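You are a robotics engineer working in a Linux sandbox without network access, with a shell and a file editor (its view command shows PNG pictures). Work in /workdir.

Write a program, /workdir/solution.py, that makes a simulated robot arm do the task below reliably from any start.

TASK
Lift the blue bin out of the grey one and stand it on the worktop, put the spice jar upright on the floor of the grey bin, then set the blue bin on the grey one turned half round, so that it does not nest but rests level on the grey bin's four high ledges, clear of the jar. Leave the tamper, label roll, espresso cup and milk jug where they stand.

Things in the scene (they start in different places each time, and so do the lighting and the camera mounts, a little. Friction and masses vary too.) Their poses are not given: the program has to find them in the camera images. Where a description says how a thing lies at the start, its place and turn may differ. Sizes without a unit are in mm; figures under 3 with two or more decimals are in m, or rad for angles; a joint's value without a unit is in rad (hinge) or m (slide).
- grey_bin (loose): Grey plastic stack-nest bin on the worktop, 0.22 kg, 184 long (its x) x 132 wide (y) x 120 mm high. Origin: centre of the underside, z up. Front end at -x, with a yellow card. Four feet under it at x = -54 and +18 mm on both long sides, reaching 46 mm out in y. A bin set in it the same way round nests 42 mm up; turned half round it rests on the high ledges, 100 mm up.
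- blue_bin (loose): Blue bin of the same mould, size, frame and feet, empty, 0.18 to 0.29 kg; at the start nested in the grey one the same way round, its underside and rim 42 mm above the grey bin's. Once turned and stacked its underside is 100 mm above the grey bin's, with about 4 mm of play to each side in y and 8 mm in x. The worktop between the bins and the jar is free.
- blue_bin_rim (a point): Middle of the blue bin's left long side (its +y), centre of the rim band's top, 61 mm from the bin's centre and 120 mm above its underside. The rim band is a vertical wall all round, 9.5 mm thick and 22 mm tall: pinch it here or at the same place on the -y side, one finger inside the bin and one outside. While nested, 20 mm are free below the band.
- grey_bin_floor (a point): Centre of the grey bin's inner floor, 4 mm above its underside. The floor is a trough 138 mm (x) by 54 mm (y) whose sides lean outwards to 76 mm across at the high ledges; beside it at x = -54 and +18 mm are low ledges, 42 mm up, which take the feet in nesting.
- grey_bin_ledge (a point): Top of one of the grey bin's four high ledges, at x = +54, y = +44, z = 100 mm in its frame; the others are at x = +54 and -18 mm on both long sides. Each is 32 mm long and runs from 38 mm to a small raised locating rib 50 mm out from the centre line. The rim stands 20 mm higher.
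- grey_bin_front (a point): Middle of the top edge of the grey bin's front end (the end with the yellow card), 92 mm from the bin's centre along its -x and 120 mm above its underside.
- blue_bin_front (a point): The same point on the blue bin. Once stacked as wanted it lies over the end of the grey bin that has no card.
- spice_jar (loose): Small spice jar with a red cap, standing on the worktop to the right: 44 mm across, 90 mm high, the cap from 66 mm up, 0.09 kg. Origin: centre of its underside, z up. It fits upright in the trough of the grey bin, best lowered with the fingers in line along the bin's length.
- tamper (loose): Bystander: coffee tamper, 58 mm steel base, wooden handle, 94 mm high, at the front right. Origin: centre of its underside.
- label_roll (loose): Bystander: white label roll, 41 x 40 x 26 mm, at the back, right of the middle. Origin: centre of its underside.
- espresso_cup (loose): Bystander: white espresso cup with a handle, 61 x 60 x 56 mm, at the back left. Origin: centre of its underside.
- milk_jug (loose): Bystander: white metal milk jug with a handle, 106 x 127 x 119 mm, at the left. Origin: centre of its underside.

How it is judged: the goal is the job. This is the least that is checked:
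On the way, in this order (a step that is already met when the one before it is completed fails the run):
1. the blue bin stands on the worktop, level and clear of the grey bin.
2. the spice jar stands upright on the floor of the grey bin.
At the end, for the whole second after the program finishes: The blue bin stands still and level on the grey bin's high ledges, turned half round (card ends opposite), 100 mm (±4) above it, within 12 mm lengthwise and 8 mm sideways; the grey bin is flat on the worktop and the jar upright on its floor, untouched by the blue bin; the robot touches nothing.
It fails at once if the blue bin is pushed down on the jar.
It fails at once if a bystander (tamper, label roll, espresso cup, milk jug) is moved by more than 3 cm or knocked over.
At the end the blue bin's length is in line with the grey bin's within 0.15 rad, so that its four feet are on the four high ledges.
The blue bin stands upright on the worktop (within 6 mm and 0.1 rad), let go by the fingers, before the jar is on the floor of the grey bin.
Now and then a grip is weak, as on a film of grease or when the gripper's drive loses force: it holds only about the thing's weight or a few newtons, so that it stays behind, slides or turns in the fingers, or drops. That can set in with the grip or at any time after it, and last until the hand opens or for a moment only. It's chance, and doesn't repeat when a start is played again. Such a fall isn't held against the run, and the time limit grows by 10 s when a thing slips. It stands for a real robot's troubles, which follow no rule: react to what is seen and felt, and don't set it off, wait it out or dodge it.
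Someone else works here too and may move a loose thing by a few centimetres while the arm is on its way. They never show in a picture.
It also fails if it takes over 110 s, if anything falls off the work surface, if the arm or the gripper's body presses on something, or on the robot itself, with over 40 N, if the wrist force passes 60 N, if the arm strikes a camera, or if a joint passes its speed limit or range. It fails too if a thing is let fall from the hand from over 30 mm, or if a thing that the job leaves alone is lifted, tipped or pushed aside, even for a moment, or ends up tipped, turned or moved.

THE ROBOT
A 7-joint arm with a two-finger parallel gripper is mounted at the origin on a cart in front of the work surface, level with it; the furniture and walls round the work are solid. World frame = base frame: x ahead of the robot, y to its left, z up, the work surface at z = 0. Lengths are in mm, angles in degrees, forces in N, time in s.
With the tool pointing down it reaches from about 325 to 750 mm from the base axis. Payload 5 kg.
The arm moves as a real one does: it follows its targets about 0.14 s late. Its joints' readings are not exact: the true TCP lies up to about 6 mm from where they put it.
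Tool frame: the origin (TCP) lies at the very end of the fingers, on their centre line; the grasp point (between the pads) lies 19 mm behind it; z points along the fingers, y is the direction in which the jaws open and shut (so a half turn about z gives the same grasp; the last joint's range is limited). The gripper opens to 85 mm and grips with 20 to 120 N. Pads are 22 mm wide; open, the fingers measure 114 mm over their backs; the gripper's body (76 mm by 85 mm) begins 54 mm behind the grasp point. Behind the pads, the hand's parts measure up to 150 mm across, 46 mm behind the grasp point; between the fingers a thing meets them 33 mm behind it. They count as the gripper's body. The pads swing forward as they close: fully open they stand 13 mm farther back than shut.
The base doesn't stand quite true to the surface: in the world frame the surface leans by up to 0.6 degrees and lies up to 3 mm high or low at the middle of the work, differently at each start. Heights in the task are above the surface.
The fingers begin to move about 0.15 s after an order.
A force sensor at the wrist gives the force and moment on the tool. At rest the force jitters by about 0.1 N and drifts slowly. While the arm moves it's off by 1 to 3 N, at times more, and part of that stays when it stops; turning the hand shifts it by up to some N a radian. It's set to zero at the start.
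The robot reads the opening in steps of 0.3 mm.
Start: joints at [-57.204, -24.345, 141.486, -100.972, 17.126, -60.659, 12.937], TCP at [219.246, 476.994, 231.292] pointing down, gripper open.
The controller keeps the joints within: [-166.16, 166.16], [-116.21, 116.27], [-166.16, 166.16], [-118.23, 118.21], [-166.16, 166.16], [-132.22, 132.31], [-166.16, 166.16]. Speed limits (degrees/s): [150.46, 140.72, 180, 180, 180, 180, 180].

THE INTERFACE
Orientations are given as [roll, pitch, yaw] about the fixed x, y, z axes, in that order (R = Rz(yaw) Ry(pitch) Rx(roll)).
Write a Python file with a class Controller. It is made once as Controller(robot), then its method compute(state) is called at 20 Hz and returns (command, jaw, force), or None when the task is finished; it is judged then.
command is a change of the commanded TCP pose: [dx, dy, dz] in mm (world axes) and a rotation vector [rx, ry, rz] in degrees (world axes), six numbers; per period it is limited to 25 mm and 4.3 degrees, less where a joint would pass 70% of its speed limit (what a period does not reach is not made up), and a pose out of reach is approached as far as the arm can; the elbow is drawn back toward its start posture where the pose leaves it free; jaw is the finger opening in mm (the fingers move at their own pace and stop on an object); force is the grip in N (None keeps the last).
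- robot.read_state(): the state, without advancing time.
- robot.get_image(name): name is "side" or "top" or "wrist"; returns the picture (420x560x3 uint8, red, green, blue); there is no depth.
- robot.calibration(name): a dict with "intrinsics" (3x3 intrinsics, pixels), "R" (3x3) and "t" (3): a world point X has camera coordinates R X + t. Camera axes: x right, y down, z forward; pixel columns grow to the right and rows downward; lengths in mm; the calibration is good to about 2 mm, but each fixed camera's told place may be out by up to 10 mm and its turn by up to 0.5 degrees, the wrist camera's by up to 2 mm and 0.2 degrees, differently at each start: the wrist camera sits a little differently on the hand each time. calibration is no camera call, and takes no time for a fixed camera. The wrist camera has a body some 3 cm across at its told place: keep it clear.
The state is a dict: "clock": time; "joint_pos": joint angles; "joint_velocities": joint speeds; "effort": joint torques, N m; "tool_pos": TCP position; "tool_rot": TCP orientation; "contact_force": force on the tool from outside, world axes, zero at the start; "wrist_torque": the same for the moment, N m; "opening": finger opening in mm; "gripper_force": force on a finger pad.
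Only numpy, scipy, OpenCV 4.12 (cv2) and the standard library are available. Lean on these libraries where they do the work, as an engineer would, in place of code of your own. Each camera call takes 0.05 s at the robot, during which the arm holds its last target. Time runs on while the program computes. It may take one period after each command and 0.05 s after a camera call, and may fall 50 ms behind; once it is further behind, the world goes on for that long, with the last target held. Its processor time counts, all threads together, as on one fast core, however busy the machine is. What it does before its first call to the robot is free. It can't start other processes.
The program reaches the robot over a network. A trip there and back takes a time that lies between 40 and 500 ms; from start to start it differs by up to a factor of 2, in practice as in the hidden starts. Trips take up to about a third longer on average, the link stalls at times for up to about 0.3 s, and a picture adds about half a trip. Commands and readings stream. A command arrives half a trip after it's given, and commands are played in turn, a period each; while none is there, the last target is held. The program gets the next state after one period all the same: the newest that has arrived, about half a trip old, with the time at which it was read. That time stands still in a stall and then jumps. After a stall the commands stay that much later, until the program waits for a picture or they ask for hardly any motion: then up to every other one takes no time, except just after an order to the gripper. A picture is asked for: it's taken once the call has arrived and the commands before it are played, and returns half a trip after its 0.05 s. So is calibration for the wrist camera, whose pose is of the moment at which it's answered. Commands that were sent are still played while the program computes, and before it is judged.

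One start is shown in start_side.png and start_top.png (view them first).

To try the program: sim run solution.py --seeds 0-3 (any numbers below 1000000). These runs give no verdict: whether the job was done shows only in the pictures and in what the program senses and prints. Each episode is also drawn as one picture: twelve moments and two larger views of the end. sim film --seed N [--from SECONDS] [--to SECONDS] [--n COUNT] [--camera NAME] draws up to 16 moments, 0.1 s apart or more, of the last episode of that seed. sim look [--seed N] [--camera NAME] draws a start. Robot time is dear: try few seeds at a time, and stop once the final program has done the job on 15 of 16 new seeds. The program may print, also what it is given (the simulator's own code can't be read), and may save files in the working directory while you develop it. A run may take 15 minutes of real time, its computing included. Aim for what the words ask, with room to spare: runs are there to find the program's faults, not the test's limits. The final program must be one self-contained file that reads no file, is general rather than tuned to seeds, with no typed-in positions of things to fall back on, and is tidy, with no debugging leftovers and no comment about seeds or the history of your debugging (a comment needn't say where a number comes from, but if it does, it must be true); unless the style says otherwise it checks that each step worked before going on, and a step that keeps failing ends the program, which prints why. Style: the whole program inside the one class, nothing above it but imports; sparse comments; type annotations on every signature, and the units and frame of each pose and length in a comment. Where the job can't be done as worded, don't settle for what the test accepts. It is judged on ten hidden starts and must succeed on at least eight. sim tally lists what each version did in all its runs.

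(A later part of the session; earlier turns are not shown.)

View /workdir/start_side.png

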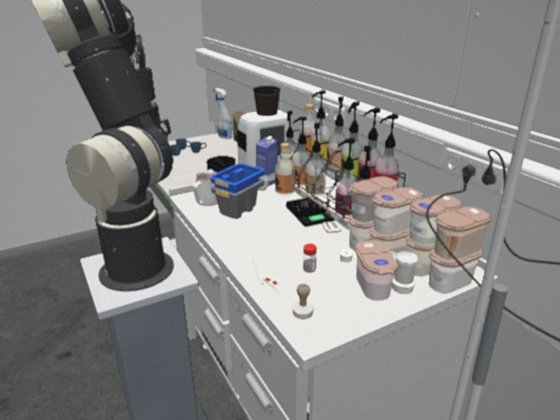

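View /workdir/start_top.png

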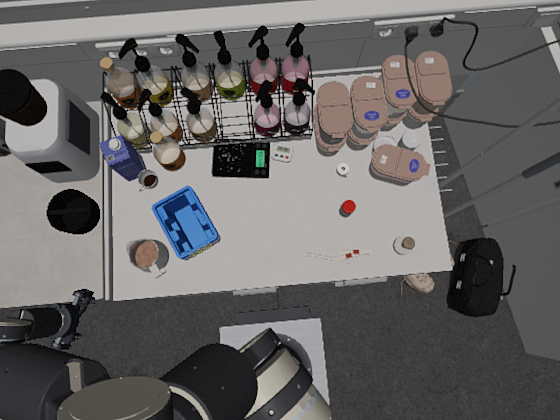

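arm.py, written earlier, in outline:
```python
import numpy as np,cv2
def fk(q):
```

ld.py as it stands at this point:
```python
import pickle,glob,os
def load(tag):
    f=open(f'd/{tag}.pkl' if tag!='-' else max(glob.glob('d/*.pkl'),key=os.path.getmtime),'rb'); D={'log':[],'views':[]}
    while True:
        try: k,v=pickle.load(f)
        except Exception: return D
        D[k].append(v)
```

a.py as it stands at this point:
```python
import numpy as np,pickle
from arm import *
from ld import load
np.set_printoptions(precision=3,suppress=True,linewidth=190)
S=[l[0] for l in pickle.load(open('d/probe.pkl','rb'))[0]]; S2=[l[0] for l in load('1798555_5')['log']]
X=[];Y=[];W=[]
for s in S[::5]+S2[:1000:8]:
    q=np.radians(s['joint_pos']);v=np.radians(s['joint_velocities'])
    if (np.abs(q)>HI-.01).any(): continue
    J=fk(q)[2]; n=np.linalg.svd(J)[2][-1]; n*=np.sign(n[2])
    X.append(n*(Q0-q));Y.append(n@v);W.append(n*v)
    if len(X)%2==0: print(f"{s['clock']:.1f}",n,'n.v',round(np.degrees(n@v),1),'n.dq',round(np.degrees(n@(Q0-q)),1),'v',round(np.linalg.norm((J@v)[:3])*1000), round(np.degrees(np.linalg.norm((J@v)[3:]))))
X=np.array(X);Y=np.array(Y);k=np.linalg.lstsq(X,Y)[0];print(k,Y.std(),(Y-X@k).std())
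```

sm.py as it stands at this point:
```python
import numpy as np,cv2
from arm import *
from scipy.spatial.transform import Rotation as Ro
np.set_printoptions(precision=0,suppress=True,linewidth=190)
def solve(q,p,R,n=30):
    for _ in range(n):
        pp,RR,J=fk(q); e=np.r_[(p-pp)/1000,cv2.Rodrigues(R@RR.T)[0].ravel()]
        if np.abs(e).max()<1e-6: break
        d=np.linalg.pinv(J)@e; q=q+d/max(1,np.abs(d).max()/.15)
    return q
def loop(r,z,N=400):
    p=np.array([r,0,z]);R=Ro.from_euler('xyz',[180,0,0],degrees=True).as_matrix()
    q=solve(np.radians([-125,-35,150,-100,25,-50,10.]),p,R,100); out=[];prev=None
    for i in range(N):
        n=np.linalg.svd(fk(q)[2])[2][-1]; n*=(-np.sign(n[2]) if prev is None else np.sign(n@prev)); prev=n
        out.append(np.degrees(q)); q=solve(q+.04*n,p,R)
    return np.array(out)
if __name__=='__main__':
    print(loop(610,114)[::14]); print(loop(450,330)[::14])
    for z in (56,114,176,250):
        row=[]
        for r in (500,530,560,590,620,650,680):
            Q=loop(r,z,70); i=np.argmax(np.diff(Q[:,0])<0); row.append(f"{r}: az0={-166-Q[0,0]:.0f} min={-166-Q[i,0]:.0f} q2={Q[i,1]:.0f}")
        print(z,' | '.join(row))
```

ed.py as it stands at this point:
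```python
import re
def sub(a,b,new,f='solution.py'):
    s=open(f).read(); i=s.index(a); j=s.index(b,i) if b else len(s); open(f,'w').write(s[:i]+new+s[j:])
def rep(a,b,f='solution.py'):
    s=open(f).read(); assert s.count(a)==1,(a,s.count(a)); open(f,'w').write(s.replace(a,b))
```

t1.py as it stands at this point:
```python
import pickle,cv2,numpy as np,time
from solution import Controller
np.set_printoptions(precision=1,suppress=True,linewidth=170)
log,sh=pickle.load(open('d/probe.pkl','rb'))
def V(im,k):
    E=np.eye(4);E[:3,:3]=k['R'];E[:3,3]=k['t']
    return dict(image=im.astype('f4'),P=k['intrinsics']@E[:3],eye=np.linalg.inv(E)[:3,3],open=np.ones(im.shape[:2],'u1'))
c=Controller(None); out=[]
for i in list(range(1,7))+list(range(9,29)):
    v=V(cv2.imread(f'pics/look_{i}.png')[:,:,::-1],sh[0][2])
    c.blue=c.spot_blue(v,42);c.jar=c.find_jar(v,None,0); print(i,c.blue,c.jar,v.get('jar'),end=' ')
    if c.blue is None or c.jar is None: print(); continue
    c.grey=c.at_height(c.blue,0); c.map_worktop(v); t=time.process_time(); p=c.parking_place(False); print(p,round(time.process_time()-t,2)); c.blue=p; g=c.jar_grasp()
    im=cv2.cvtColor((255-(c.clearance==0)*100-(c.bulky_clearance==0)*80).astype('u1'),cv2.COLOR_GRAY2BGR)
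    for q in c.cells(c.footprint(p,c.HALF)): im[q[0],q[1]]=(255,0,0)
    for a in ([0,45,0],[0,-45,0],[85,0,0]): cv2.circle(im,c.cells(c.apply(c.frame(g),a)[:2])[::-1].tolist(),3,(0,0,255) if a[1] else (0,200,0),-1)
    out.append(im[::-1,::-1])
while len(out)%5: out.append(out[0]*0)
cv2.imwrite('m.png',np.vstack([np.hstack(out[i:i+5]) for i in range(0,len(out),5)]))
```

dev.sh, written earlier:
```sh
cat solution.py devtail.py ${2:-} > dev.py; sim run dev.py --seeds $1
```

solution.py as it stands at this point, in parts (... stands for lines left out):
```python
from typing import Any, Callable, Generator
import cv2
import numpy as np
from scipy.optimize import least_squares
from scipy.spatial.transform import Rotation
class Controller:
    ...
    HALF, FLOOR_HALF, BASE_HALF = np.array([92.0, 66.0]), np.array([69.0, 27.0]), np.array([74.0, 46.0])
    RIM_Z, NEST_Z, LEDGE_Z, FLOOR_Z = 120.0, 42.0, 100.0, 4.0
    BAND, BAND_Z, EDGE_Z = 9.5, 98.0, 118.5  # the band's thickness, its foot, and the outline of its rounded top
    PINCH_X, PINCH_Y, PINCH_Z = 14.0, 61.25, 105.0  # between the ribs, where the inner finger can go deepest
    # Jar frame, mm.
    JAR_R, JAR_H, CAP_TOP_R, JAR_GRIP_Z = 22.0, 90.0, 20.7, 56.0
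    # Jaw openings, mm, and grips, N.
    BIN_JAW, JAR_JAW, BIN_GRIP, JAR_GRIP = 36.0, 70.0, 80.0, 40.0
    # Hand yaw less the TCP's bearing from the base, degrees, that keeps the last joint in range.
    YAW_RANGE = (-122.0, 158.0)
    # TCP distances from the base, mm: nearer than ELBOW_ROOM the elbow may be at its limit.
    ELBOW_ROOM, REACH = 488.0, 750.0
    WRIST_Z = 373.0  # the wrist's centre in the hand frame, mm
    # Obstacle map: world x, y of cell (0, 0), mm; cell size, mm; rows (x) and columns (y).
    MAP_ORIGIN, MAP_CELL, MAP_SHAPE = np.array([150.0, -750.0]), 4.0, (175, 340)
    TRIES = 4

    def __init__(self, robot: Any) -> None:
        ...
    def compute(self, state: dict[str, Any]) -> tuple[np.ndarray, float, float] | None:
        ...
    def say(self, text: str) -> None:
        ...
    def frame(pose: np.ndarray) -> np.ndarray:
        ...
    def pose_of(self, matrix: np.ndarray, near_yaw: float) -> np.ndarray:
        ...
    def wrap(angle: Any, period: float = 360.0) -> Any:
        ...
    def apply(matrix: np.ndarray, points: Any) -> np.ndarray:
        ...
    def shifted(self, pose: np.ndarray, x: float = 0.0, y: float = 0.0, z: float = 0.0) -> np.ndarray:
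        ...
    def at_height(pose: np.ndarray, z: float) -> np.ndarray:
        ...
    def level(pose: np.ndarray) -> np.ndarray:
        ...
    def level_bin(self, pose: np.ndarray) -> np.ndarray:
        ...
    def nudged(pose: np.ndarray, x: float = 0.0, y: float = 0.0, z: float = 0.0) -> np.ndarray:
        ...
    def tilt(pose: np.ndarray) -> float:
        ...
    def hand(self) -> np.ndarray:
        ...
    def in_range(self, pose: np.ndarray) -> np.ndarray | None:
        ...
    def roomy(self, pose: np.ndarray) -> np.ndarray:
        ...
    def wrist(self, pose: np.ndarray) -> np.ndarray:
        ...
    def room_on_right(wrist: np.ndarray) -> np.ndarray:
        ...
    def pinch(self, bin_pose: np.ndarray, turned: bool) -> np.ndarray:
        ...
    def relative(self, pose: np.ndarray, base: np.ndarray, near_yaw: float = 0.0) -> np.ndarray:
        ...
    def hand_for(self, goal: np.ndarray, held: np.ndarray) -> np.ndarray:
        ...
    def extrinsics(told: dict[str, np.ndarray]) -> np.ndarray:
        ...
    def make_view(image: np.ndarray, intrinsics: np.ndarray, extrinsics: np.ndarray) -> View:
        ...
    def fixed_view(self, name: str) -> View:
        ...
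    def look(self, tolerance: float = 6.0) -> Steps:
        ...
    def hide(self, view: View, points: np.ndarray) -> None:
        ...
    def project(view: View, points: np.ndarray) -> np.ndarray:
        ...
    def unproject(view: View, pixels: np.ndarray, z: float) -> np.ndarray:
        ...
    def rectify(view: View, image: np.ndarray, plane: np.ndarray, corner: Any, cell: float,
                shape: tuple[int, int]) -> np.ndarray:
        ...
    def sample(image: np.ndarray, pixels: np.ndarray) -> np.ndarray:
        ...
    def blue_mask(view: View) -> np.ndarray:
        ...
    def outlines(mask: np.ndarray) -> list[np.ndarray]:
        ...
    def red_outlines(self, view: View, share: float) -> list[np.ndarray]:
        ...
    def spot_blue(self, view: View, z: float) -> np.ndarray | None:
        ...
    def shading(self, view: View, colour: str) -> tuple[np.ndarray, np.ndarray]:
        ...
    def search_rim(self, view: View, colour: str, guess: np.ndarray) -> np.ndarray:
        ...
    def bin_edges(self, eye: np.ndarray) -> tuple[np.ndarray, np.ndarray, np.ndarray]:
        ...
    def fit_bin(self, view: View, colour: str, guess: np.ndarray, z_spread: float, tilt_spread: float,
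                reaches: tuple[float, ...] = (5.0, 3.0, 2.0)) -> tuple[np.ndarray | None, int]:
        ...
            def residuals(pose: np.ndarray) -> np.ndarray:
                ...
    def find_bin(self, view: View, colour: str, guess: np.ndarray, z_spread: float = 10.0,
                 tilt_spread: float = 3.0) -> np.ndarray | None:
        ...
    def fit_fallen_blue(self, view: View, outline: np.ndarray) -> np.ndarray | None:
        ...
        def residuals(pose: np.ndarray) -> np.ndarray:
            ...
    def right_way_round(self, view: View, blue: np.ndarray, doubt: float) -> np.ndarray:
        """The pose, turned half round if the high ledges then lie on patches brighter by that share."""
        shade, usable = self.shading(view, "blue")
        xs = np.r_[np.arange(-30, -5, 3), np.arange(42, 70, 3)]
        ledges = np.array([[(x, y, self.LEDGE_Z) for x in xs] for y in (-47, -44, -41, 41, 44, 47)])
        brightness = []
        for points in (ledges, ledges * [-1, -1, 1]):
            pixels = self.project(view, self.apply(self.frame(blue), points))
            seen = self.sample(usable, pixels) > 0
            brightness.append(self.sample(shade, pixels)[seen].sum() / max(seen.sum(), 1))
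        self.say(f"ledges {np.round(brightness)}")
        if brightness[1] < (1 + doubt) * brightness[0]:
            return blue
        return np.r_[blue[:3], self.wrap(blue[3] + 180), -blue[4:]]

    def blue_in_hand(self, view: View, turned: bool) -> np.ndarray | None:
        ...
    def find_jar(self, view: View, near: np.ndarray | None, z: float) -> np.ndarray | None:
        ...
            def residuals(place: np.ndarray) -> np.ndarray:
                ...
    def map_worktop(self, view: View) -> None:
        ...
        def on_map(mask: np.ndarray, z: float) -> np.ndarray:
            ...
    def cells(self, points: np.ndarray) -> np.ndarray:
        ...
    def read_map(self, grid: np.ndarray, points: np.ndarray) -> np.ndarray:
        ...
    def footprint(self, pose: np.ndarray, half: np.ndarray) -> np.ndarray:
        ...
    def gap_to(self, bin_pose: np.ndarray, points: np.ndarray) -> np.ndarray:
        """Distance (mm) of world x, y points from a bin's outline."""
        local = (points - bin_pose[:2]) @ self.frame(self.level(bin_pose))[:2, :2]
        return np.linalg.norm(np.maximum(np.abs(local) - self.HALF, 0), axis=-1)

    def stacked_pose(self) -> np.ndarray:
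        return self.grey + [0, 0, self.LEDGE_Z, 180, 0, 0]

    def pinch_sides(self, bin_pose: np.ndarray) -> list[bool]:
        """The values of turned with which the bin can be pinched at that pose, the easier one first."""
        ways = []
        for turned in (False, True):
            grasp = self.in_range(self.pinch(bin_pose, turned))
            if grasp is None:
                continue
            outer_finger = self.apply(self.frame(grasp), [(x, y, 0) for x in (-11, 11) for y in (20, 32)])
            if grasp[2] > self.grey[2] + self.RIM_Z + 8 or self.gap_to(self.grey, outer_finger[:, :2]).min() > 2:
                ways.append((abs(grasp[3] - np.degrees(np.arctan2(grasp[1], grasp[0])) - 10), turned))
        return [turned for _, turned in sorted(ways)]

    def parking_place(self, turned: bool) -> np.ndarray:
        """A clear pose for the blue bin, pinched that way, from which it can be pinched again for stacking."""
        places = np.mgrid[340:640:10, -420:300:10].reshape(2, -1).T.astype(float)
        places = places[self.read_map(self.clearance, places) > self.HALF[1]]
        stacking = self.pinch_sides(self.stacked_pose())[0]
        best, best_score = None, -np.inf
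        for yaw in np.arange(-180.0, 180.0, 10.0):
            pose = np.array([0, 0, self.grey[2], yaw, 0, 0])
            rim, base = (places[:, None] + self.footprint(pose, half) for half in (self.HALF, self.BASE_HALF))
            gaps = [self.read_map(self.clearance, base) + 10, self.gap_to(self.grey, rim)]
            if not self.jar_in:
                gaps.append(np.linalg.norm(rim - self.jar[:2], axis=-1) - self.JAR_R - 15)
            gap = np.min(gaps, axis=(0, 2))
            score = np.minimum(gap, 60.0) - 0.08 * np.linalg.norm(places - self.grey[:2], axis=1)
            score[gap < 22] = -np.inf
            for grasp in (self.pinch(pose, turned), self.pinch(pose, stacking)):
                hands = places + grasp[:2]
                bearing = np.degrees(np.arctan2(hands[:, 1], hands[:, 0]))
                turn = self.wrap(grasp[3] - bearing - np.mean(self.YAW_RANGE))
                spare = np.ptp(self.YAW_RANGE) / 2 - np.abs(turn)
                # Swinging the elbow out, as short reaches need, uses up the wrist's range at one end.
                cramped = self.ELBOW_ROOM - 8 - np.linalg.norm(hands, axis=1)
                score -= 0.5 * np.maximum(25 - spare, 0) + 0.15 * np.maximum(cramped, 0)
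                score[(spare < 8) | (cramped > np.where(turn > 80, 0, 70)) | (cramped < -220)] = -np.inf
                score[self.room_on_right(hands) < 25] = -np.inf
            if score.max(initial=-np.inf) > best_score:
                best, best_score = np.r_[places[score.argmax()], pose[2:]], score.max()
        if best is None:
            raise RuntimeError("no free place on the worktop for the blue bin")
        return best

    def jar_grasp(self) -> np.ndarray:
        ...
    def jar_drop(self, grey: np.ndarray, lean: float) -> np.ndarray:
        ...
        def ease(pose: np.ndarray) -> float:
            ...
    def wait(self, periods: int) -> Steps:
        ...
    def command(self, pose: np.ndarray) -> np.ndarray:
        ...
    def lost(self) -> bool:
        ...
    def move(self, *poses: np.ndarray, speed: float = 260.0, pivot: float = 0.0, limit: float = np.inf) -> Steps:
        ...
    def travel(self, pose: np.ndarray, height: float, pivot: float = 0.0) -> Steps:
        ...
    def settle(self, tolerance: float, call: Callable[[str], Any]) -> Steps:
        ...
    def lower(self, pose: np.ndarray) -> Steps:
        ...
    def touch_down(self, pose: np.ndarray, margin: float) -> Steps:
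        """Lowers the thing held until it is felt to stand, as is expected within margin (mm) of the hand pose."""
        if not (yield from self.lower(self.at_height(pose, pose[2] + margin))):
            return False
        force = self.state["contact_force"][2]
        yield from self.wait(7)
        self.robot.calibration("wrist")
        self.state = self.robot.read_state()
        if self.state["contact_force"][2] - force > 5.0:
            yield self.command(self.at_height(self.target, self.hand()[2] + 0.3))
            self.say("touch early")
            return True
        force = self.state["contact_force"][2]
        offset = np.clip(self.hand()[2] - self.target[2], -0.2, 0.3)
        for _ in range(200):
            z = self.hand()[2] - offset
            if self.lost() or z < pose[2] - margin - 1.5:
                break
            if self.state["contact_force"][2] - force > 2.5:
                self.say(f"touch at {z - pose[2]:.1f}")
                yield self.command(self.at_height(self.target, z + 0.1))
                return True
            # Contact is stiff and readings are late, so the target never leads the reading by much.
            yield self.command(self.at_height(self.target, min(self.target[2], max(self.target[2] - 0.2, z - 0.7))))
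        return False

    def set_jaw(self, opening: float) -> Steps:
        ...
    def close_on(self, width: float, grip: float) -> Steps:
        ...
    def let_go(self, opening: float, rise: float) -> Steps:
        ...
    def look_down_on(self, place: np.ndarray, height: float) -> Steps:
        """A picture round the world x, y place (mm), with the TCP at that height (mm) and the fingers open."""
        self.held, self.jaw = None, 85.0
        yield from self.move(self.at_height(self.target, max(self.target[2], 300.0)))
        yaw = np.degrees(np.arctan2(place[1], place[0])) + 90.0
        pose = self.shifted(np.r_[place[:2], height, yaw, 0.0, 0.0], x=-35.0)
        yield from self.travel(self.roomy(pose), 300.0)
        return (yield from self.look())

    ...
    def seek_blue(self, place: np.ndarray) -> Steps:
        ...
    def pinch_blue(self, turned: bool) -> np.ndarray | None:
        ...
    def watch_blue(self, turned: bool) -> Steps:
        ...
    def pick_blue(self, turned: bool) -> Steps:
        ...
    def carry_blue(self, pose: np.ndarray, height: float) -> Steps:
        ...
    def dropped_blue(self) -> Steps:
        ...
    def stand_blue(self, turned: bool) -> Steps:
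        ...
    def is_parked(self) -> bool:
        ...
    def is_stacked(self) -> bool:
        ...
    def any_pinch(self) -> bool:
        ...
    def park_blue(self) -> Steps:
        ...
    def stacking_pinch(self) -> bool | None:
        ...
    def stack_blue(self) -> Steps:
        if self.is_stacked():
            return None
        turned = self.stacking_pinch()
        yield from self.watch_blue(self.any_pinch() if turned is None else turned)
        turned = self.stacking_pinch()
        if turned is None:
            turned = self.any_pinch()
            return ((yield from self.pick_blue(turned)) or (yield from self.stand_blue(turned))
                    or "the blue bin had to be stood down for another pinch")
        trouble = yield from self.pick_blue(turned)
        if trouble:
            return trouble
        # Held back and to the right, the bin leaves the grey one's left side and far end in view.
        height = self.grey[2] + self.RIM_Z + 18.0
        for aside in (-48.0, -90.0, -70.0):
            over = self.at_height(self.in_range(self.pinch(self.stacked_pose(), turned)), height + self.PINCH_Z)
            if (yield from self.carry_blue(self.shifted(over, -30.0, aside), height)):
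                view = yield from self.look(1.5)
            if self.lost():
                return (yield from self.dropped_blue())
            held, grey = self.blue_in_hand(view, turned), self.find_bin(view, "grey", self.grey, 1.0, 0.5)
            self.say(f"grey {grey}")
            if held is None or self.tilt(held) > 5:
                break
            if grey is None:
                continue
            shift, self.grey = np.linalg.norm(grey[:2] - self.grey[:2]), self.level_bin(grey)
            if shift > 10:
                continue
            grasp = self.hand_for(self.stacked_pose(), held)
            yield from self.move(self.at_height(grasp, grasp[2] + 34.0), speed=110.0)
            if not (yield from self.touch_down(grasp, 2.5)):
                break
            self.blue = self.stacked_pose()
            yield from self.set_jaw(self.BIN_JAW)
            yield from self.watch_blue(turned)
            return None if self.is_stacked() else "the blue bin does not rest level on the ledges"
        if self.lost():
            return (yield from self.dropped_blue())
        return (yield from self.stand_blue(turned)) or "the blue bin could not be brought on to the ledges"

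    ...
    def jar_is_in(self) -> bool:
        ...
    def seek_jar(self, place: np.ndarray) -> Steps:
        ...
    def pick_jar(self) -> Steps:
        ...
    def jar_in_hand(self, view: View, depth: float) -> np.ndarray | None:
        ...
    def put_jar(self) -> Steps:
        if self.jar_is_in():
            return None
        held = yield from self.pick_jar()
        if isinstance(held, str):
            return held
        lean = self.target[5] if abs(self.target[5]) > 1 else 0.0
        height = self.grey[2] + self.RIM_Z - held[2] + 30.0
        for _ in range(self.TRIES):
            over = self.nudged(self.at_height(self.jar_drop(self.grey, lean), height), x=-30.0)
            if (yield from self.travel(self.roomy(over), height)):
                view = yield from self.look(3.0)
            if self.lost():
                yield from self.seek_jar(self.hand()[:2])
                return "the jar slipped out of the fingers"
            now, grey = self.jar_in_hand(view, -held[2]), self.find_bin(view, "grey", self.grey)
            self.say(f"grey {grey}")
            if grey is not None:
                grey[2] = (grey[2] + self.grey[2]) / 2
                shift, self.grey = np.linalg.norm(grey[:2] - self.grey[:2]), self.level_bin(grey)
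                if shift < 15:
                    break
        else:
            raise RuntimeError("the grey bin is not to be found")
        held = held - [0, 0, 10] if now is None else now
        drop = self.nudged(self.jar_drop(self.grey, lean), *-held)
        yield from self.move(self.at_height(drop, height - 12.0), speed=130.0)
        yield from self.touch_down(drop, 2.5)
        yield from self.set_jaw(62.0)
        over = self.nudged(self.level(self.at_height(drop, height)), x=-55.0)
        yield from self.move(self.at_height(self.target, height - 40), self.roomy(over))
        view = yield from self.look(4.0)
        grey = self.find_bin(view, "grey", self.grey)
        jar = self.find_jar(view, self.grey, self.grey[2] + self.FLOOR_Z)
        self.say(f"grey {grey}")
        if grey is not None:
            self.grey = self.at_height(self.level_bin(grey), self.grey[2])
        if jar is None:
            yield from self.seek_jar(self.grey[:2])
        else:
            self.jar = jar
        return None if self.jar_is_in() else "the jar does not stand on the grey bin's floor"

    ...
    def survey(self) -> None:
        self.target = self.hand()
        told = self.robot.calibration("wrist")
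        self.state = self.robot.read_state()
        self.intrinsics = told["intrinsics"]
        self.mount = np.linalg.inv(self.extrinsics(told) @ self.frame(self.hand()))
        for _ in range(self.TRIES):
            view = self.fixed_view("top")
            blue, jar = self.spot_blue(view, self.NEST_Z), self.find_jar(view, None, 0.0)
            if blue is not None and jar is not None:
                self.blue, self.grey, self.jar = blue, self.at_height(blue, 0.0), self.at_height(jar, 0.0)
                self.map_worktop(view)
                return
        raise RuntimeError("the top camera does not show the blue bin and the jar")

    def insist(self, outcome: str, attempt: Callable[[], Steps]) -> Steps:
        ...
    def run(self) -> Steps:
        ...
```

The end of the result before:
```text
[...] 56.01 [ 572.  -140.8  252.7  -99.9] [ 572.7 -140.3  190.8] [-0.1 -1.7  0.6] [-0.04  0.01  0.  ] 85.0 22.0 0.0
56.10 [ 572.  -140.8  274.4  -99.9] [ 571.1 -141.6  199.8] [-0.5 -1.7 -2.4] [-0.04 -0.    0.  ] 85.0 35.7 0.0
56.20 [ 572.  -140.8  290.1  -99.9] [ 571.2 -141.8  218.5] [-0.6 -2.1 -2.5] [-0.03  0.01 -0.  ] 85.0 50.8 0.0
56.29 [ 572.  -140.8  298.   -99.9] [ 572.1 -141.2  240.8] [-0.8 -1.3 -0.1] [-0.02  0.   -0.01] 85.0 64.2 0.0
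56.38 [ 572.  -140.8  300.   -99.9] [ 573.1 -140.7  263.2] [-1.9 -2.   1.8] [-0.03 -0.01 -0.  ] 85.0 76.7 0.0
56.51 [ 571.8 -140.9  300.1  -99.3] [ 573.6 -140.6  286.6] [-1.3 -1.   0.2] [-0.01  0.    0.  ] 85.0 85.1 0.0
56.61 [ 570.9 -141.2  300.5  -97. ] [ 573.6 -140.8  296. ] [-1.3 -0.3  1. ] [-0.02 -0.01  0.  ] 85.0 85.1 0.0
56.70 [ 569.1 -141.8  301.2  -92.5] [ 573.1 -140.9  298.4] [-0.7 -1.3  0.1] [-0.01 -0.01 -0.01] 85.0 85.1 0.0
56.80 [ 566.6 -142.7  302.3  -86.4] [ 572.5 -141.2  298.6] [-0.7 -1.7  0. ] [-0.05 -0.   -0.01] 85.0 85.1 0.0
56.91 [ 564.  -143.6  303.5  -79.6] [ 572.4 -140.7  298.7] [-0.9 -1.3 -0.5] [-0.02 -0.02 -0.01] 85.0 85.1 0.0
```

```bash
cd /workdir; cat > a.py <<'E'
import numpy as np,pickle
from arm import *
from ld import load
np.set_printoptions(precision=3,suppress=True,linewidth=190)
X=[];Y=[];QQ=[];N=[]
for tag in ['1798555_5','1842920_39','1842972_74','1842955_34','1867877_49','1867924_7','1867914_90','1867874_54']:
  L_=[l[0] for l in load(tag)['log']]
  for i in range(12,len(L_)-8,6):
    a,s,b=L_[i-4],L_[i],L_[i+4]
    if b['clock']-L_[i-12]['clock']>.9 or L_[i+7]['clock']-s['clock']>.45: continue
    q=np.radians(s['joint_pos']);v=np.radians(b['joint_pos']-a['joint_pos'])/(b['clock']-a['clock'])
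    if (np.abs(q)>HI-.015).any(): continue
    J=fk(q)[2]; n=np.linalg.svd(J)[2][-1]; n*=np.sign(n[2])
    Y.append(n@v);QQ.append(q);N.append(n);X.append(np.linalg.norm(v-n*(n@v)))
Y=np.array(Y);QQ=np.array(QQ);N=np.array(N);X=np.array(X); print(len(Y),Y.std())
for name,F in dict(lin=N*(Q0-QQ),aff=np.c_[N*(Q0-QQ),N]).items():
  for m in (X<10,X<.05):
    k=np.linalg.lstsq(F[m],Y[m])[0];print(name,m.sum(),k,Y[m].std(),(Y[m]-F[m]@k).std())
E
python3 a.py
cat > a2.py <<'E'
from sm import *
np.set_printoptions(precision=2,suppress=True)
for r,z in ((470,105),(465,139),(490,139),(450,210),(445,139)):
    p=np.array([r,0,z]);R=Ro.from_euler('xyz',[180,0,0],degrees=True).as_matrix()
    q=solve(np.radians([-130,-22,170,-115,5,-45,10.]),p,R,100);prev=None;o=[]
    for i in range(40):
        n=np.linalg.svd(fk(q)[2])[2][-1]; n*=(-np.sign(n[2]) if prev is None else np.sign(n@prev)); prev=n
        if i%4==0:o.append(f"{np.degrees(q[2]):.0f}:{np.degrees(q[3]):.1f}")
        q=solve(q+.04*n,p,R)
    print(r,z,*o)
E
python3 a2.py
```

```text
712 0.10333199386610777
lin 712 [ 0.008  0.125  0.523  3.864  0.308 -0.353 -0.011] 0.10333199386610777 0.060533661097818214
lin 262 [-0.092  0.319  0.383 -0.599  0.134  0.704 -0.02 ] 0.03784080850583869 0.02074689498801992
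aff 712 [ 0.061 -0.001 -1.08   3.189  0.845  0.975 -0.021  0.121 -0.42   1.183 -7.897  1.224 -0.366 -0.426] 0.10333199386610777 0.053130021097339455
aff 262 [ 0.084 -0.237 -3.824 10.507  0.621  0.423 -0.022  2.171  0.619  2.36  -9.994  3.558  0.191  0.781] 0.03784080850583869 0.010850992386031487
470 105 165:-119.2 159:-119.2 154:-119.0 150:-118.6 145:-118.0 141:-117.4 137:-116.7 133:-115.9 129:-115.2 125:-114.5
465 139 163:-119.2 157:-119.4 151:-119.4 146:-119.1 141:-118.6 137:-117.9 132:-117.2 128:-116.3 124:-115.5 121:-114.7
490 139 163:-113.7 157:-113.9 151:-113.9 146:-113.6 141:-113.1 137:-112.5 132:-111.8 128:-111.0 124:-110.2 120:-109.4
450 210 161:-118.0 154:-119.0 147:-119.7 140:-120.1 133:-120.1 128:-119.5 124:-118.7 120:-117.7 117:-116.6 114:-115.5
445 139 163:-123.5 157:-123.9 151:-123.9 146:-123.6 141:-123.1 136:-122.4 132:-121.5 128:-120.6 125:-119.7 121:-118.8
```

```bash
cd /workdir; python3 - <<'E'
from ed import *
sub("                # Swinging the elbow out, as short","            if score.max(initial",'''                radius = np.linalg.norm(hands, axis=1)
                score -= 0.5 * np.maximum(25 - spare, 0) + 0.3 * np.maximum(self.ELBOW_ROOM + 5 - radius, 0)
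                score[(spare < 8) | (radius < self.ELBOW_ROOM - 8) | (radius > self.REACH - 50)] = -np.inf
                score[self.room_on_right(hands) < 25] = -np.inf
''')
sub("                turn = self.wrap(grasp[3] - bearing","                radius = np.linalg",'''                spare = np.ptp(self.YAW_RANGE) / 2 - np.abs(self.wrap(grasp[3] - bearing - np.mean(self.YAW_RANGE)))
''')
sub("    def pinch_sides","    def parking_place",'''    def pinch_sides(self, bin_pose: np.ndarray) -> list[bool]:
        """The values of turned with which the bin can be pinched at that pose, the easier one first."""
        ways = []
        for turned in (False, True):
            grasp = self.in_range(self.pinch(bin_pose, turned))
            if grasp is None:
                continue
            outer_finger = self.apply(self.frame(grasp), [(x, y, 0) for x in (-11, 11) for y in (20, 32)])
            if grasp[2] > self.grey[2] + self.RIM_Z + 8 or self.gap_to(self.grey, outer_finger[:, :2]).min() > 2:
                cramped = self.roomy(grasp)[2] > grasp[2] + 25
                ways.append((cramped, abs(grasp[3] - np.degrees(np.arctan2(grasp[1], grasp[0])) - 10), turned))
        return [turned for cramped, _, turned in sorted(ways) if cramped == min(ways)[0]]

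''')
rep("ELBOW_ROOM, REACH = 488.0","ELBOW_ROOM, REACH = 486.0")
rep("cramped = self.roomy(grasp)[2] > grasp[2] + 25","cramped = np.linalg.norm(np.r_[self.wrist(grasp), grasp[2] - 10.0]) < self.ELBOW_ROOM - 8")
rep('''        yaw = np.degrees(np.arctan2(place[1], place[0])) + 90.0
''','''        bearing = np.degrees(np.arctan2(place[1], place[0]))
        yaw = np.clip(self.target[3], bearing - 100.0, bearing + 120.0)
''')
rep("for _ in range(200):","for _ in range(160):")
rep('''        for aside in (-48.0, -90.0, -70.0):''','''        for back, aside in ((-33.0, -31.0), (-25.0, -75.0), (-33.0, -40.0), (-10.0, -95.0)):''')
rep("self.shifted(over, -30.0, aside)","self.shifted(over, back, aside)")
rep('''            over = self.nudged(self.at_height(self.jar_drop(self.grey, lean), height), x=-30.0)
''','''            over = self.nudged(self.at_height(self.jar_drop(self.grey, lean), height), x=back)
''')
rep('''+ 30.0
        for _ in range(self.TRIES):''','''+ 24.0
        for back in (-8.0, -45.0, -8.0, -75.0):''')
rep("yield from self.move(self.at_height(drop, height - 12.0), speed=130.0)","yield from self.move(self.at_height(drop, height - 10.0), speed=130.0)")
rep('''        self.say(f"ledges {np.round(brightness)}")\n''','')
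E
python3 t1.py | awk -F'None' '{printf "%s;", $2}'; echo; bash dev.sh 4-9
```

View /workdir/m.png

```text
 [550. -60.   0. -80.   0.   0.] 0.12; [550.  90.   0. -90.   0.   0.] 0.21; [530. -40.   0. -60.   0.   0.] 0.15; [ 510. -140.    0.  -80.    0.    0.] 0.1; [ 460. -290.    0.  100.    0.    0.] 0.12; [520. -40.   0. -60.   0.   0.] 0.17; [540.  40.   0.  90.   0.   0.] 0.17; [540. -50.   0. -80.   0.   0.] 0.11; [530. -50.   0. -60.   0.   0.] 0.16; [ 500. -190.    0.  -80.    0.    0.] 0.15; [530. -30.   0. -60.   0.   0.] 0.12; [520. -80.   0. -60.   0.   0.] 0.19; [530.  60.   0.  80.   0.   0.] 0.17; [ 530. -100.    0.   70.    0.    0.] 0.13; [520. -50.   0. -60.   0.   0.] 0.13; [540.  40.   0.  80.   0.   0.] 0.2; [550. -20.   0. -90.   0.   0.] 0.12; [550. -20.   0. -80.   0.   0.] 0.14; [520. -50.   0. -60.   0.   0.] 0.14; [540.  20.   0.  90.   0.   0.] 0.15; [540. -40.   0. -70.   0.   0.] 0.16; [510. -50.   0. -50.   0.   0.] 0.17; [ 530. -100.    0.  -70.    0.    0.] 0.15; [510. -90.   0. -60.   0.   0.] 0.12; [540. -50.   0. -70.   0.   0.] 0.16; [ 530. -130.    0.  -90.    0.    0.] 0.15;
seed 4: ran (83.24 s, 0.64 s of it while the program computed)
  peaks (forces smoothed over 0.04 s; joint_speed as a share of its limit): {'wrist_N': 11.56, 'joint_speed': 0.47}
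  printed:
    tag 1890713_34
      3.3 s  blue [510.   80.6  41.4 -38.3   0.2  -0.4]
      4.9 s  blue [507.8  80.2  41.2 -38.   -0.1  -0.2]
      7.0 s  closed 7.5 79.6
      8.2 s  in hand [ -14.7  -61.7 -104.9   -0.1   -0.5    0.5] 139
      8.2 s  park [ 440.  -280.    -0.6  -80.     0.     0. ]
     12.1 s  in hand [ -14.6  -61.5 -104.5   -0.2   -0.4    0.5] 140
     15.0 s  touch at 1.2
     17.1 s  blue [ 441.3 -278.9    0.6  -79.9    0.2    0.5]
     17.1 s  the blue bin stands on the worktop
     17.1 s  jar in [ 253.1 -192.8    0.6]
     19.9 s  jar [ 606.  -229.9   -1.     0.     0.     0. ] grasp [ 588.4 -227.4   56.    40.     0.     0. ]
     21.3 s  jar [ 604.7 -230.6   -2.2    0.     0.     0. ]
     23.2 s  closed 41.9 38.9
     24.5 s  jar in hand [  1.6   0.4 -54.4]
     27.3 s  jar in hand [  1.9   0.4 -54.2]
     27.3 s  grey [506.8  83.2   1.3 -38.4  -0.    0.2]
     32.1 s  touch at -0.3
     34.4 s  grey [508.3  84.8   2.9 -38.4   0.7   0.2]
     34.4 s  jar in [ 0.6 -0.6  6. ]
     34.4 s  the jar stands in the grey bin
     34.4 s  stacked [-173.6  326.3  -99.7  138.5    0.2    0.5]
     36.9 s  blue [ 439.9 -278.7    1.7  -79.9    0.1    0.6]
     38.4 s  blue [ 441.3 -277.4    1.5  -79.6    0.6    0.4]
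     40.6 s  closed 7.5 79.9
     41.8 s  in hand [  12.1  -62.6 -116.7  179.9    1.    -0.9] 160
     43.5 s  the blue bin slid in the fingers
     43.5 s  stacked [-172.   325.5  -98.9  138.8    0.6    0.4]
     44.9 s  blue [ 443.  -277.     3.1  -79.4    0.4    0.5]
     46.3 s  blue [ 440.5 -277.7    1.8  -79.3    0.2    0.5]
     48.5 s  closed 7.5 79.1
     49.8 s  in hand [  13.5  -61.8 -106.1  180.     0.5   -0.5] 139
     53.8 s  in hand [ -13.7  -60.7 -112.8  180.3   -0.2  -12.5] 167
     53.8 s  grey [525.1 145.1   0.3 -20.1  -0.   -0.1]
     53.8 s  park [ 460.  -160.     0.3   70.     0.     0. ]
     56.8 s  in hand [ -13.8  -60.  -113.8  180.3   -0.6  -12.5] 167
     61.2 s  touch at -3.3
     63.2 s  blue [ 469.9 -138.5    0.2   70.2   -0.3    0.6]
     63.2 s  the blue bin could not be brought on to the ledges
     63.2 s  stacked [-107.3  196.3 -100.2  -71.4   -0.3    0.6]
     64.3 s  blue [ 470.1 -138.8    0.5   70.1   -0.3    0.6]
     65.7 s  off [0.8 1.5 1.  0.2 0.3 0.4]
     66.1 s  blue [ 468.3 -138.8   -0.1   70.2    0.1    0.6]
     68.2 s  closed 7.5 79.8
     69.4 s  in hand [  15.7  -61.8 -105.1  180.1    0.3    0.5] 144
     72.7 s  in hand [  14.2  -61.5 -104.5  179.9    0.4   -0.2] 142
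     72.7 s  grey [525.7 152.4   0.3 -20.3   0.   -0.1]
     74.1 s  in hand [  14.4  -61.5 -104.5  179.9    0.4   -0.1] 131
     74.1 s  grey [531.4 168.5   0.4 -20.4   0.4   0. ]
     75.6 s  in hand [  14.2  -61.5 -104.6  179.9    0.5   -0.3] 142
     75.6 s  grey [531.  167.8   0.5 -20.3   0.    0. ]
     79.8 s  touch at -0.6
     81.9 s  blue [533.2 169.  100.1 159.8  -0.4   0.2]
     81.9 s  stacked [-1.2 -1.  -0.3  0.1 -0.4  0.2]
     81.9 s  the blue bin rests on the ledges
     81.9 s  done
seed 5: ran (57.63 s, 0.25 s of it while the program computed)
  peaks (forces smoothed over 0.04 s; joint_speed as a share of its limit): {'wrist_N': 23.89, 'joint_speed': 0.48}
  printed:
    tag 1890720_26
      3.2 s  blue [520.9 263.7  40.4 -12.7   0.5  -0.9]
      4.7 s  blue [518.6 262.2  39.7 -12.5   0.3  -0.7]
      6.9 s  closed 7.8 80.4
      8.2 s  in hand [ -14.9  -61.6 -103.    -0.2   -0.2    0.5] 136
      8.2 s  park [520.  -60.   -1.6 -60.    0.    0. ]
     12.2 s  in hand [ -14.9  -61.5 -102.7   -0.3   -0.2    0.5] 136
     16.5 s  touch at -1.1
     18.9 s  blue [522.2 -62.   -3.9 -59.8   0.5  -0.3]
     18.9 s  the blue bin stands on the worktop
     18.9 s  jar in [  28.8 -612.5    1.6]
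     21.3 s  jar [ 422.7 -346.6   -7.2    0.     0.     0. ] grasp [ 411.8 -340.8   56.   -60.     0.    -2. ]
     22.8 s  jar [ 421.1 -346.2   -8.7    0.     0.     0. ]
     24.8 s  closed 41.6 39.1
     26.2 s  jar in hand [  1.3  -0.1 -54.5]
     30.3 s  jar in hand [  1.6  -0.1 -54.3]
     30.3 s  grey [516.5 268.1   1.1 -12.8   0.6   0. ]
     35.4 s  touch at 0.3
     38.0 s  grey [517.5 269.2   2.6 -12.8   1.4  -0.1]
     38.0 s  jar in [-0.2 -1.1  5.4]
     38.0 s  the jar stands in the grey bin
     38.0 s  stacked [ -76.9  319.2 -103.6  133.     0.5   -0.3]
     40.4 s  blue [519.8 -56.1  -2.5 -59.9   0.7   1.1]
     41.9 s  blue [519.5 -55.2  -2.3 -59.8   0.8   1.1]
     44.1 s  closed 7.5 79.8
     45.5 s  in hand [  15.6  -62.6 -106.2  179.9    0.5    0.9] 145
     49.7 s  in hand [  14.5  -62.7 -106.   179.7    0.7    0.4] 130
     49.7 s  grey [518.2 264.4  -0.3 -12.8   0.   -0. ]
     53.8 s  touch at 0.3
     56.2 s  blue [519.2 266.5 100.2 167.3  -0.8   0.3]
     56.2 s  stacked [ 0.1 -0.7  0.5  0.1 -0.8  0.3]
     56.2 s  the blue bin rests on the ledges
     56.2 s  done
seed 6: ran (63.62 s, 0.31 s of it while the program computed)
  peaks (forces smoothed over 0.04 s; joint_speed as a share of its limit): {'wrist_N': 16.65, 'joint_speed': 0.43}
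  printed:
    tag 1890740_88
      3.0 s  blue [523.4 255.5  44.   -3.    0.6  -0.7]
      4.5 s  blue [521.4 253.7  43.3  -3.    0.2  -0.4]
      6.6 s  closed 7.5 80.1
      7.8 s  in hand [ -15.3  -61.3 -115.5   -0.2    0.     0.7] 156
      9.6 s  the blue bin slid in the fingers
     10.9 s  blue [519.8 254.7  44.7  -3.    0.7   0.8]
     12.4 s  blue [518.8 253.3  43.6  -3.1   0.2   0.8]
     14.8 s  closed 7.5 79.7
     16.1 s  in hand [ -15.1  -61.7 -103.9   -0.1   -0.1    0.7] 139
     16.1 s  park [540.   50.    2.7  90.    0.    0. ]
     20.0 s  off [ 1.   1.4  2.5  0.1 -0.6 -1. ]
     20.6 s  in hand [ -14.8  -61.6 -103.3   -0.1   -0.1    0.5] 138
     23.8 s  touch at 0.2
     26.0 s  blue [541.3  52.6   5.6  90.1   0.   -0.3]
     26.0 s  the blue bin stands on the worktop
     26.0 s  jar in [  55.3 -524.5   -2.7]
     28.4 s  jar [ 556.9 -270.9    1.8    0.     0.     0. ] grasp [ 549.1 -273.4   56.    60.     0.     0. ]
     29.7 s  jar [ 555.6 -270.7    0.5    0.     0.     0. ]
     31.7 s  closed 41.0 42.0
     32.9 s  jar in hand [  0.    0.1 -55.7]
     36.7 s  jar in hand [  0.5   0.1 -55.3]
     36.7 s  grey [519.2 255.    3.9  -3.1   0.    0.2]
     41.5 s  touch at -0.5
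     43.8 s  grey [520.5 257.8   6.9  -3.1   1.   -0. ]
     43.8 s  jar in [ 1.5 -1.   7.6]
     43.8 s  the jar stands in the grey bin
     43.8 s  stacked [-32.1 202.3 -97.7 -86.8   0.   -0.3]
     47.6 s  blue [540.3  48.1   1.6  90.3  -0.1   0.1]
     49.2 s  blue [538.6  47.2   1.2  90.4   0.3   0.1]
     51.3 s  closed 7.5 80.0
     52.7 s  in hand [  13.5  -62.1 -104.7  180.     0.2   -0. ] 143
     56.1 s  in hand [  12.7  -61.9 -104.4  179.9    0.4   -0.5] 137
     56.1 s  grey [519.8 256.    3.3  -3.2   0.   -0. ]
     60.0 s  touch at -0.0
     62.2 s  blue [521.8 258.7 103.7 177.   -0.7   0.5]
     62.2 s  stacked [-0.9 -1.5  0.4  0.3 -0.7  0.5]
     62.2 s  the blue bin rests on the ledges
     62.2 s  done
seed 7: ran (54.56 s, 0.18 s of it while the program computed)
  peaks (forces smoothed over 0.04 s; joint_speed as a share of its limit): {'wrist_N': 22.5, 'joint_speed': 0.6}
  printed:
    tag 1890744_24
      3.0 s  blue [445.  172.7  43.6 -31.2   1.    0.6]
      4.4 s  off [-0.2  1.6  1.2  0.3  0.6  0.2]
      4.8 s  blue [443.9 172.2  43.6 -31.2   0.6   0.6]
      6.9 s  closed 7.5 78.7
      8.1 s  in hand [ -14.7  -60.5 -104.6   -0.1   -0.2    0.4] 141
      8.1 s  park [530.  -80.    1.6 -80.    0.    0. ]
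     11.8 s  in hand [ -15.   -60.6 -104.9   -0.2   -0.3    0.5] 141
     15.3 s  touch at -0.5
     17.5 s  blue [532.2 -82.2   0.  -79.6   0.9  -0.3]
     17.5 s  the blue bin stands on the worktop
     17.5 s  jar in [ 289.6 -345.2   -1.6]
     19.2 s  jar [ 521.5 -275.6   -2.7    0.     0.     0. ] grasp [ 514.3 -275.1   56.  -100.     0.     0. ]
     20.6 s  jar [ 520.1 -276.1   -3.     0.     0.     0. ]
     22.5 s  closed 41.6 40.3
     23.7 s  jar in hand [  0.7   0.9 -55.3]
     27.5 s  jar in hand [  1.2   0.9 -54.9]
     27.5 s  grey [443.7 173.5   3.6 -31.3   0.6  -0.1]
     32.0 s  touch at -0.7
     34.2 s  grey [445.4 173.5   3.7 -31.3   1.3  -0.1]
     34.2 s  jar in [17.3 -1.8  4.3]
     34.2 s  the jar stands in the grey bin
     34.2 s  stacked [-205.3  171.5 -102.6  131.7    0.9   -0.3]
     36.2 s  off [ 2.3  4.3 -2.8  0.6  0.   0.3]
     36.6 s  blue [529.9 -78.8   1.5 -79.7   0.7   1.3]
     38.0 s  off [ 2.3  2.4 -2.3 -0.2 -0.2  0.1]
     38.4 s  off [ 1.8  2.1 -3.3 -0.1  0.2  0.4]
     38.8 s  off [ 1.8  2.1 -3.2 -0.1  0.2  0.4]
     39.9 s  blue [529.7 -78.1   1.4 -79.5   0.9   1.2]
     41.9 s  closed 7.3 78.4
     43.1 s  in hand [  14.9  -61.7 -106.6  180.     0.7    0.1] 134
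     47.3 s  in hand [  15.1  -61.5 -105.8  179.8    0.7    0.3] 131
     47.3 s  grey [445.6 171.6   2.6 -31.2   0.   -0. ]
     51.1 s  touch at -0.1
     53.2 s  blue [444.2 174.7 101.8 149.1  -1.   -1. ]
     53.2 s  stacked [ 0.7  0.1 -0.8  0.2 -1.  -1. ]
     53.2 s  the blue bin rests on the ledges
     53.2 s  done
seed 8: ran (55.83 s, 0.17 s of it while the program computed)
  peaks (forces smoothed over 0.04 s; joint_speed as a share of its limit): {'wrist_N': 21.96, 'joint_speed': 0.58}; upsets: ['spice_jar was moved 16 mm at 19.3 s']
  printed:
    tag 1897231_16
      3.0 s  blue [487.1 267.4  40.   33.1   0.2  -0.7]
      4.5 s  blue [485.8 265.9  39.3  33.3  -0.1  -0.5]
      6.6 s  closed 7.5 79.2
      7.9 s  in hand [ -13.7  -60.9 -103.9   -0.4   -0.5    0.1] 140
      7.9 s  park [520. -80.  -2. -60.   0.   0.]
     12.1 s  in hand [ -13.9  -60.9 -103.8   -0.2   -0.4    0.2] 139
     15.4 s  touch at 0.7
     17.8 s  blue [521.2 -78.   -1.2 -60.    0.5   0.8]
     17.8 s  the blue bin stands on the worktop
     17.8 s  jar in [-352.7 -419.5    2. ]
     20.0 s  jar [ 435.9 -257.8   -3.     0.     0.     0. ] grasp [ 419.4 -277.8   56.   -30.     0.     0. ]
     21.6 s  jar [ 436.3 -257.2   -1.4    0.     0.     0. ]
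     23.7 s  closed 41.0 38.9
     25.0 s  jar in hand [ -0.5   1.2 -57.1]
     28.8 s  jar in hand [ -0.4   1.1 -56.8]
     28.8 s  grey [485.5 266.8  -0.7  33.2   0.7  -0.4]
     33.6 s  touch at -0.3
     35.9 s  grey [485.4 267.6   0.2  33.2   0.2  -0.2]
     35.9 s  jar in [-0.7  0.3  3.7]
     35.9 s  the jar stands in the grey bin
     35.9 s  stacked [159.5 310.  -99.9  86.9   0.5   0.8]
     39.6 s  blue [520.7 -80.8  -1.  -59.9   0.4  -0. ]
     41.1 s  blue [521.1 -79.3   0.5 -59.8   0.7   0.3]
     43.3 s  closed 7.3 79.6
     44.6 s  in hand [  14.5  -60.9 -106.7  180.     0.3    0.5] 146
     48.1 s  in hand [  13.4  -60.9 -106.8  179.8    0.5   -0.1] 138
     48.1 s  grey [484.7 267.7  -1.4  33.1   0.   -0. ]
     52.2 s  touch at 0.0
     54.5 s  blue [485.2 268.9  99.1 213.2  -0.4   0.2]
     54.5 s  stacked [-0.8  0.1  0.4  0.1 -0.4  0.2]
     54.5 s  the blue bin rests on the ledges
     54.5 s  done
seed 9: ran (54.58 s, 0.18 s of it while the program computed)
  peaks (forces smoothed over 0.04 s; joint_speed as a share of its limit): {'wrist_N': 14.15, 'joint_speed': 0.47}; upsets: ['spice_jar was moved 22 mm at 19.1 s']
  printed:
    tag 1897243_44
      2.9 s  blue [505.5 166.3  39.2  28.2   0.2   0.5]
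      4.3 s  blue [505.2 164.7  38.9  28.   -0.2   0.4]
      6.5 s  closed 7.5 79.8
      7.7 s  in hand [ -14.8  -62.  -105.    -0.2   -0.2    0.1] 140
      7.7 s  park [ 510.  -170.    -2.8  -80.     0.     0. ]
     11.8 s  in hand [ -15.   -62.  -104.9   -0.1   -0.2    0.2] 139
     14.8 s  touch at 1.1
     16.9 s  blue [ 511.6 -170.1   -1.1  -79.9    0.1    0.2]
     16.9 s  the blue bin stands on the worktop
     16.9 s  jar in [-384.2 -444.2    2.8]
     20.1 s  jar [ 357.5 -421.    -1.8    0.     0.     0. ] grasp [ 377.5 -406.6   60.    60.     0.    14. ]
     21.4 s  jar [ 355.7 -421.5   -2.8    0.     0.     0. ]
     23.4 s  closed 40.7 38.6
     24.6 s  jar in hand [ -2.2  -0.  -61.9]
     28.6 s  jar in hand [ -1.8  -0.1 -61.8]
     28.6 s  grey [503.3 166.9  -2.2  28.1   0.3  -0.1]
     34.4 s  touch at -2.8
     36.7 s  grey [504.9 166.8   0.7  27.8   0.6  -0.4]
     36.7 s  jar in [1.8 1.8 5.3]
     36.7 s  the jar stands in the grey bin
     36.7 s  stacked [150.6 300.1 -98.6  72.4   0.1   0.2]
     39.0 s  blue [ 512.1 -167.3   -0.6  -79.7    0.1    0.8]
     40.4 s  blue [ 512.5 -167.3   -1.   -79.6    0.5    0.7]
     42.5 s  closed 7.5 80.2
     43.8 s  in hand [  14.2  -62.4 -105.   179.9    0.3    0.1] 133
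     47.1 s  in hand [  14.   -62.4 -105.3  179.9    0.5    0. ] 143
     47.1 s  grey [505.6 165.6  -2.5  28.1  -0.    0. ]
     51.1 s  touch at -0.2
     53.2 s  blue [506.8 167.7  98.2 208.2  -0.4   0.7]
     53.2 s  stacked [-0.5 -0.6  0.7  0.  -0.4  0.7]
     53.2 s  the blue bin rests on the ledges
     53.2 s  done
seed 4 drawn, picture: /workdir/pics/film_17_4.png
seed 5 drawn, picture: /workdir/pics/film_17_5.png
seed 6 drawn, picture: /workdir/pics/film_17_6.png
seed 7 drawn, picture: /workdir/pics/film_17_7.png
seed 8 drawn, picture: /workdir/pics/film_17_8.png
seed 9 drawn, picture: /workdir/pics/film_17_9.png
6 run
```

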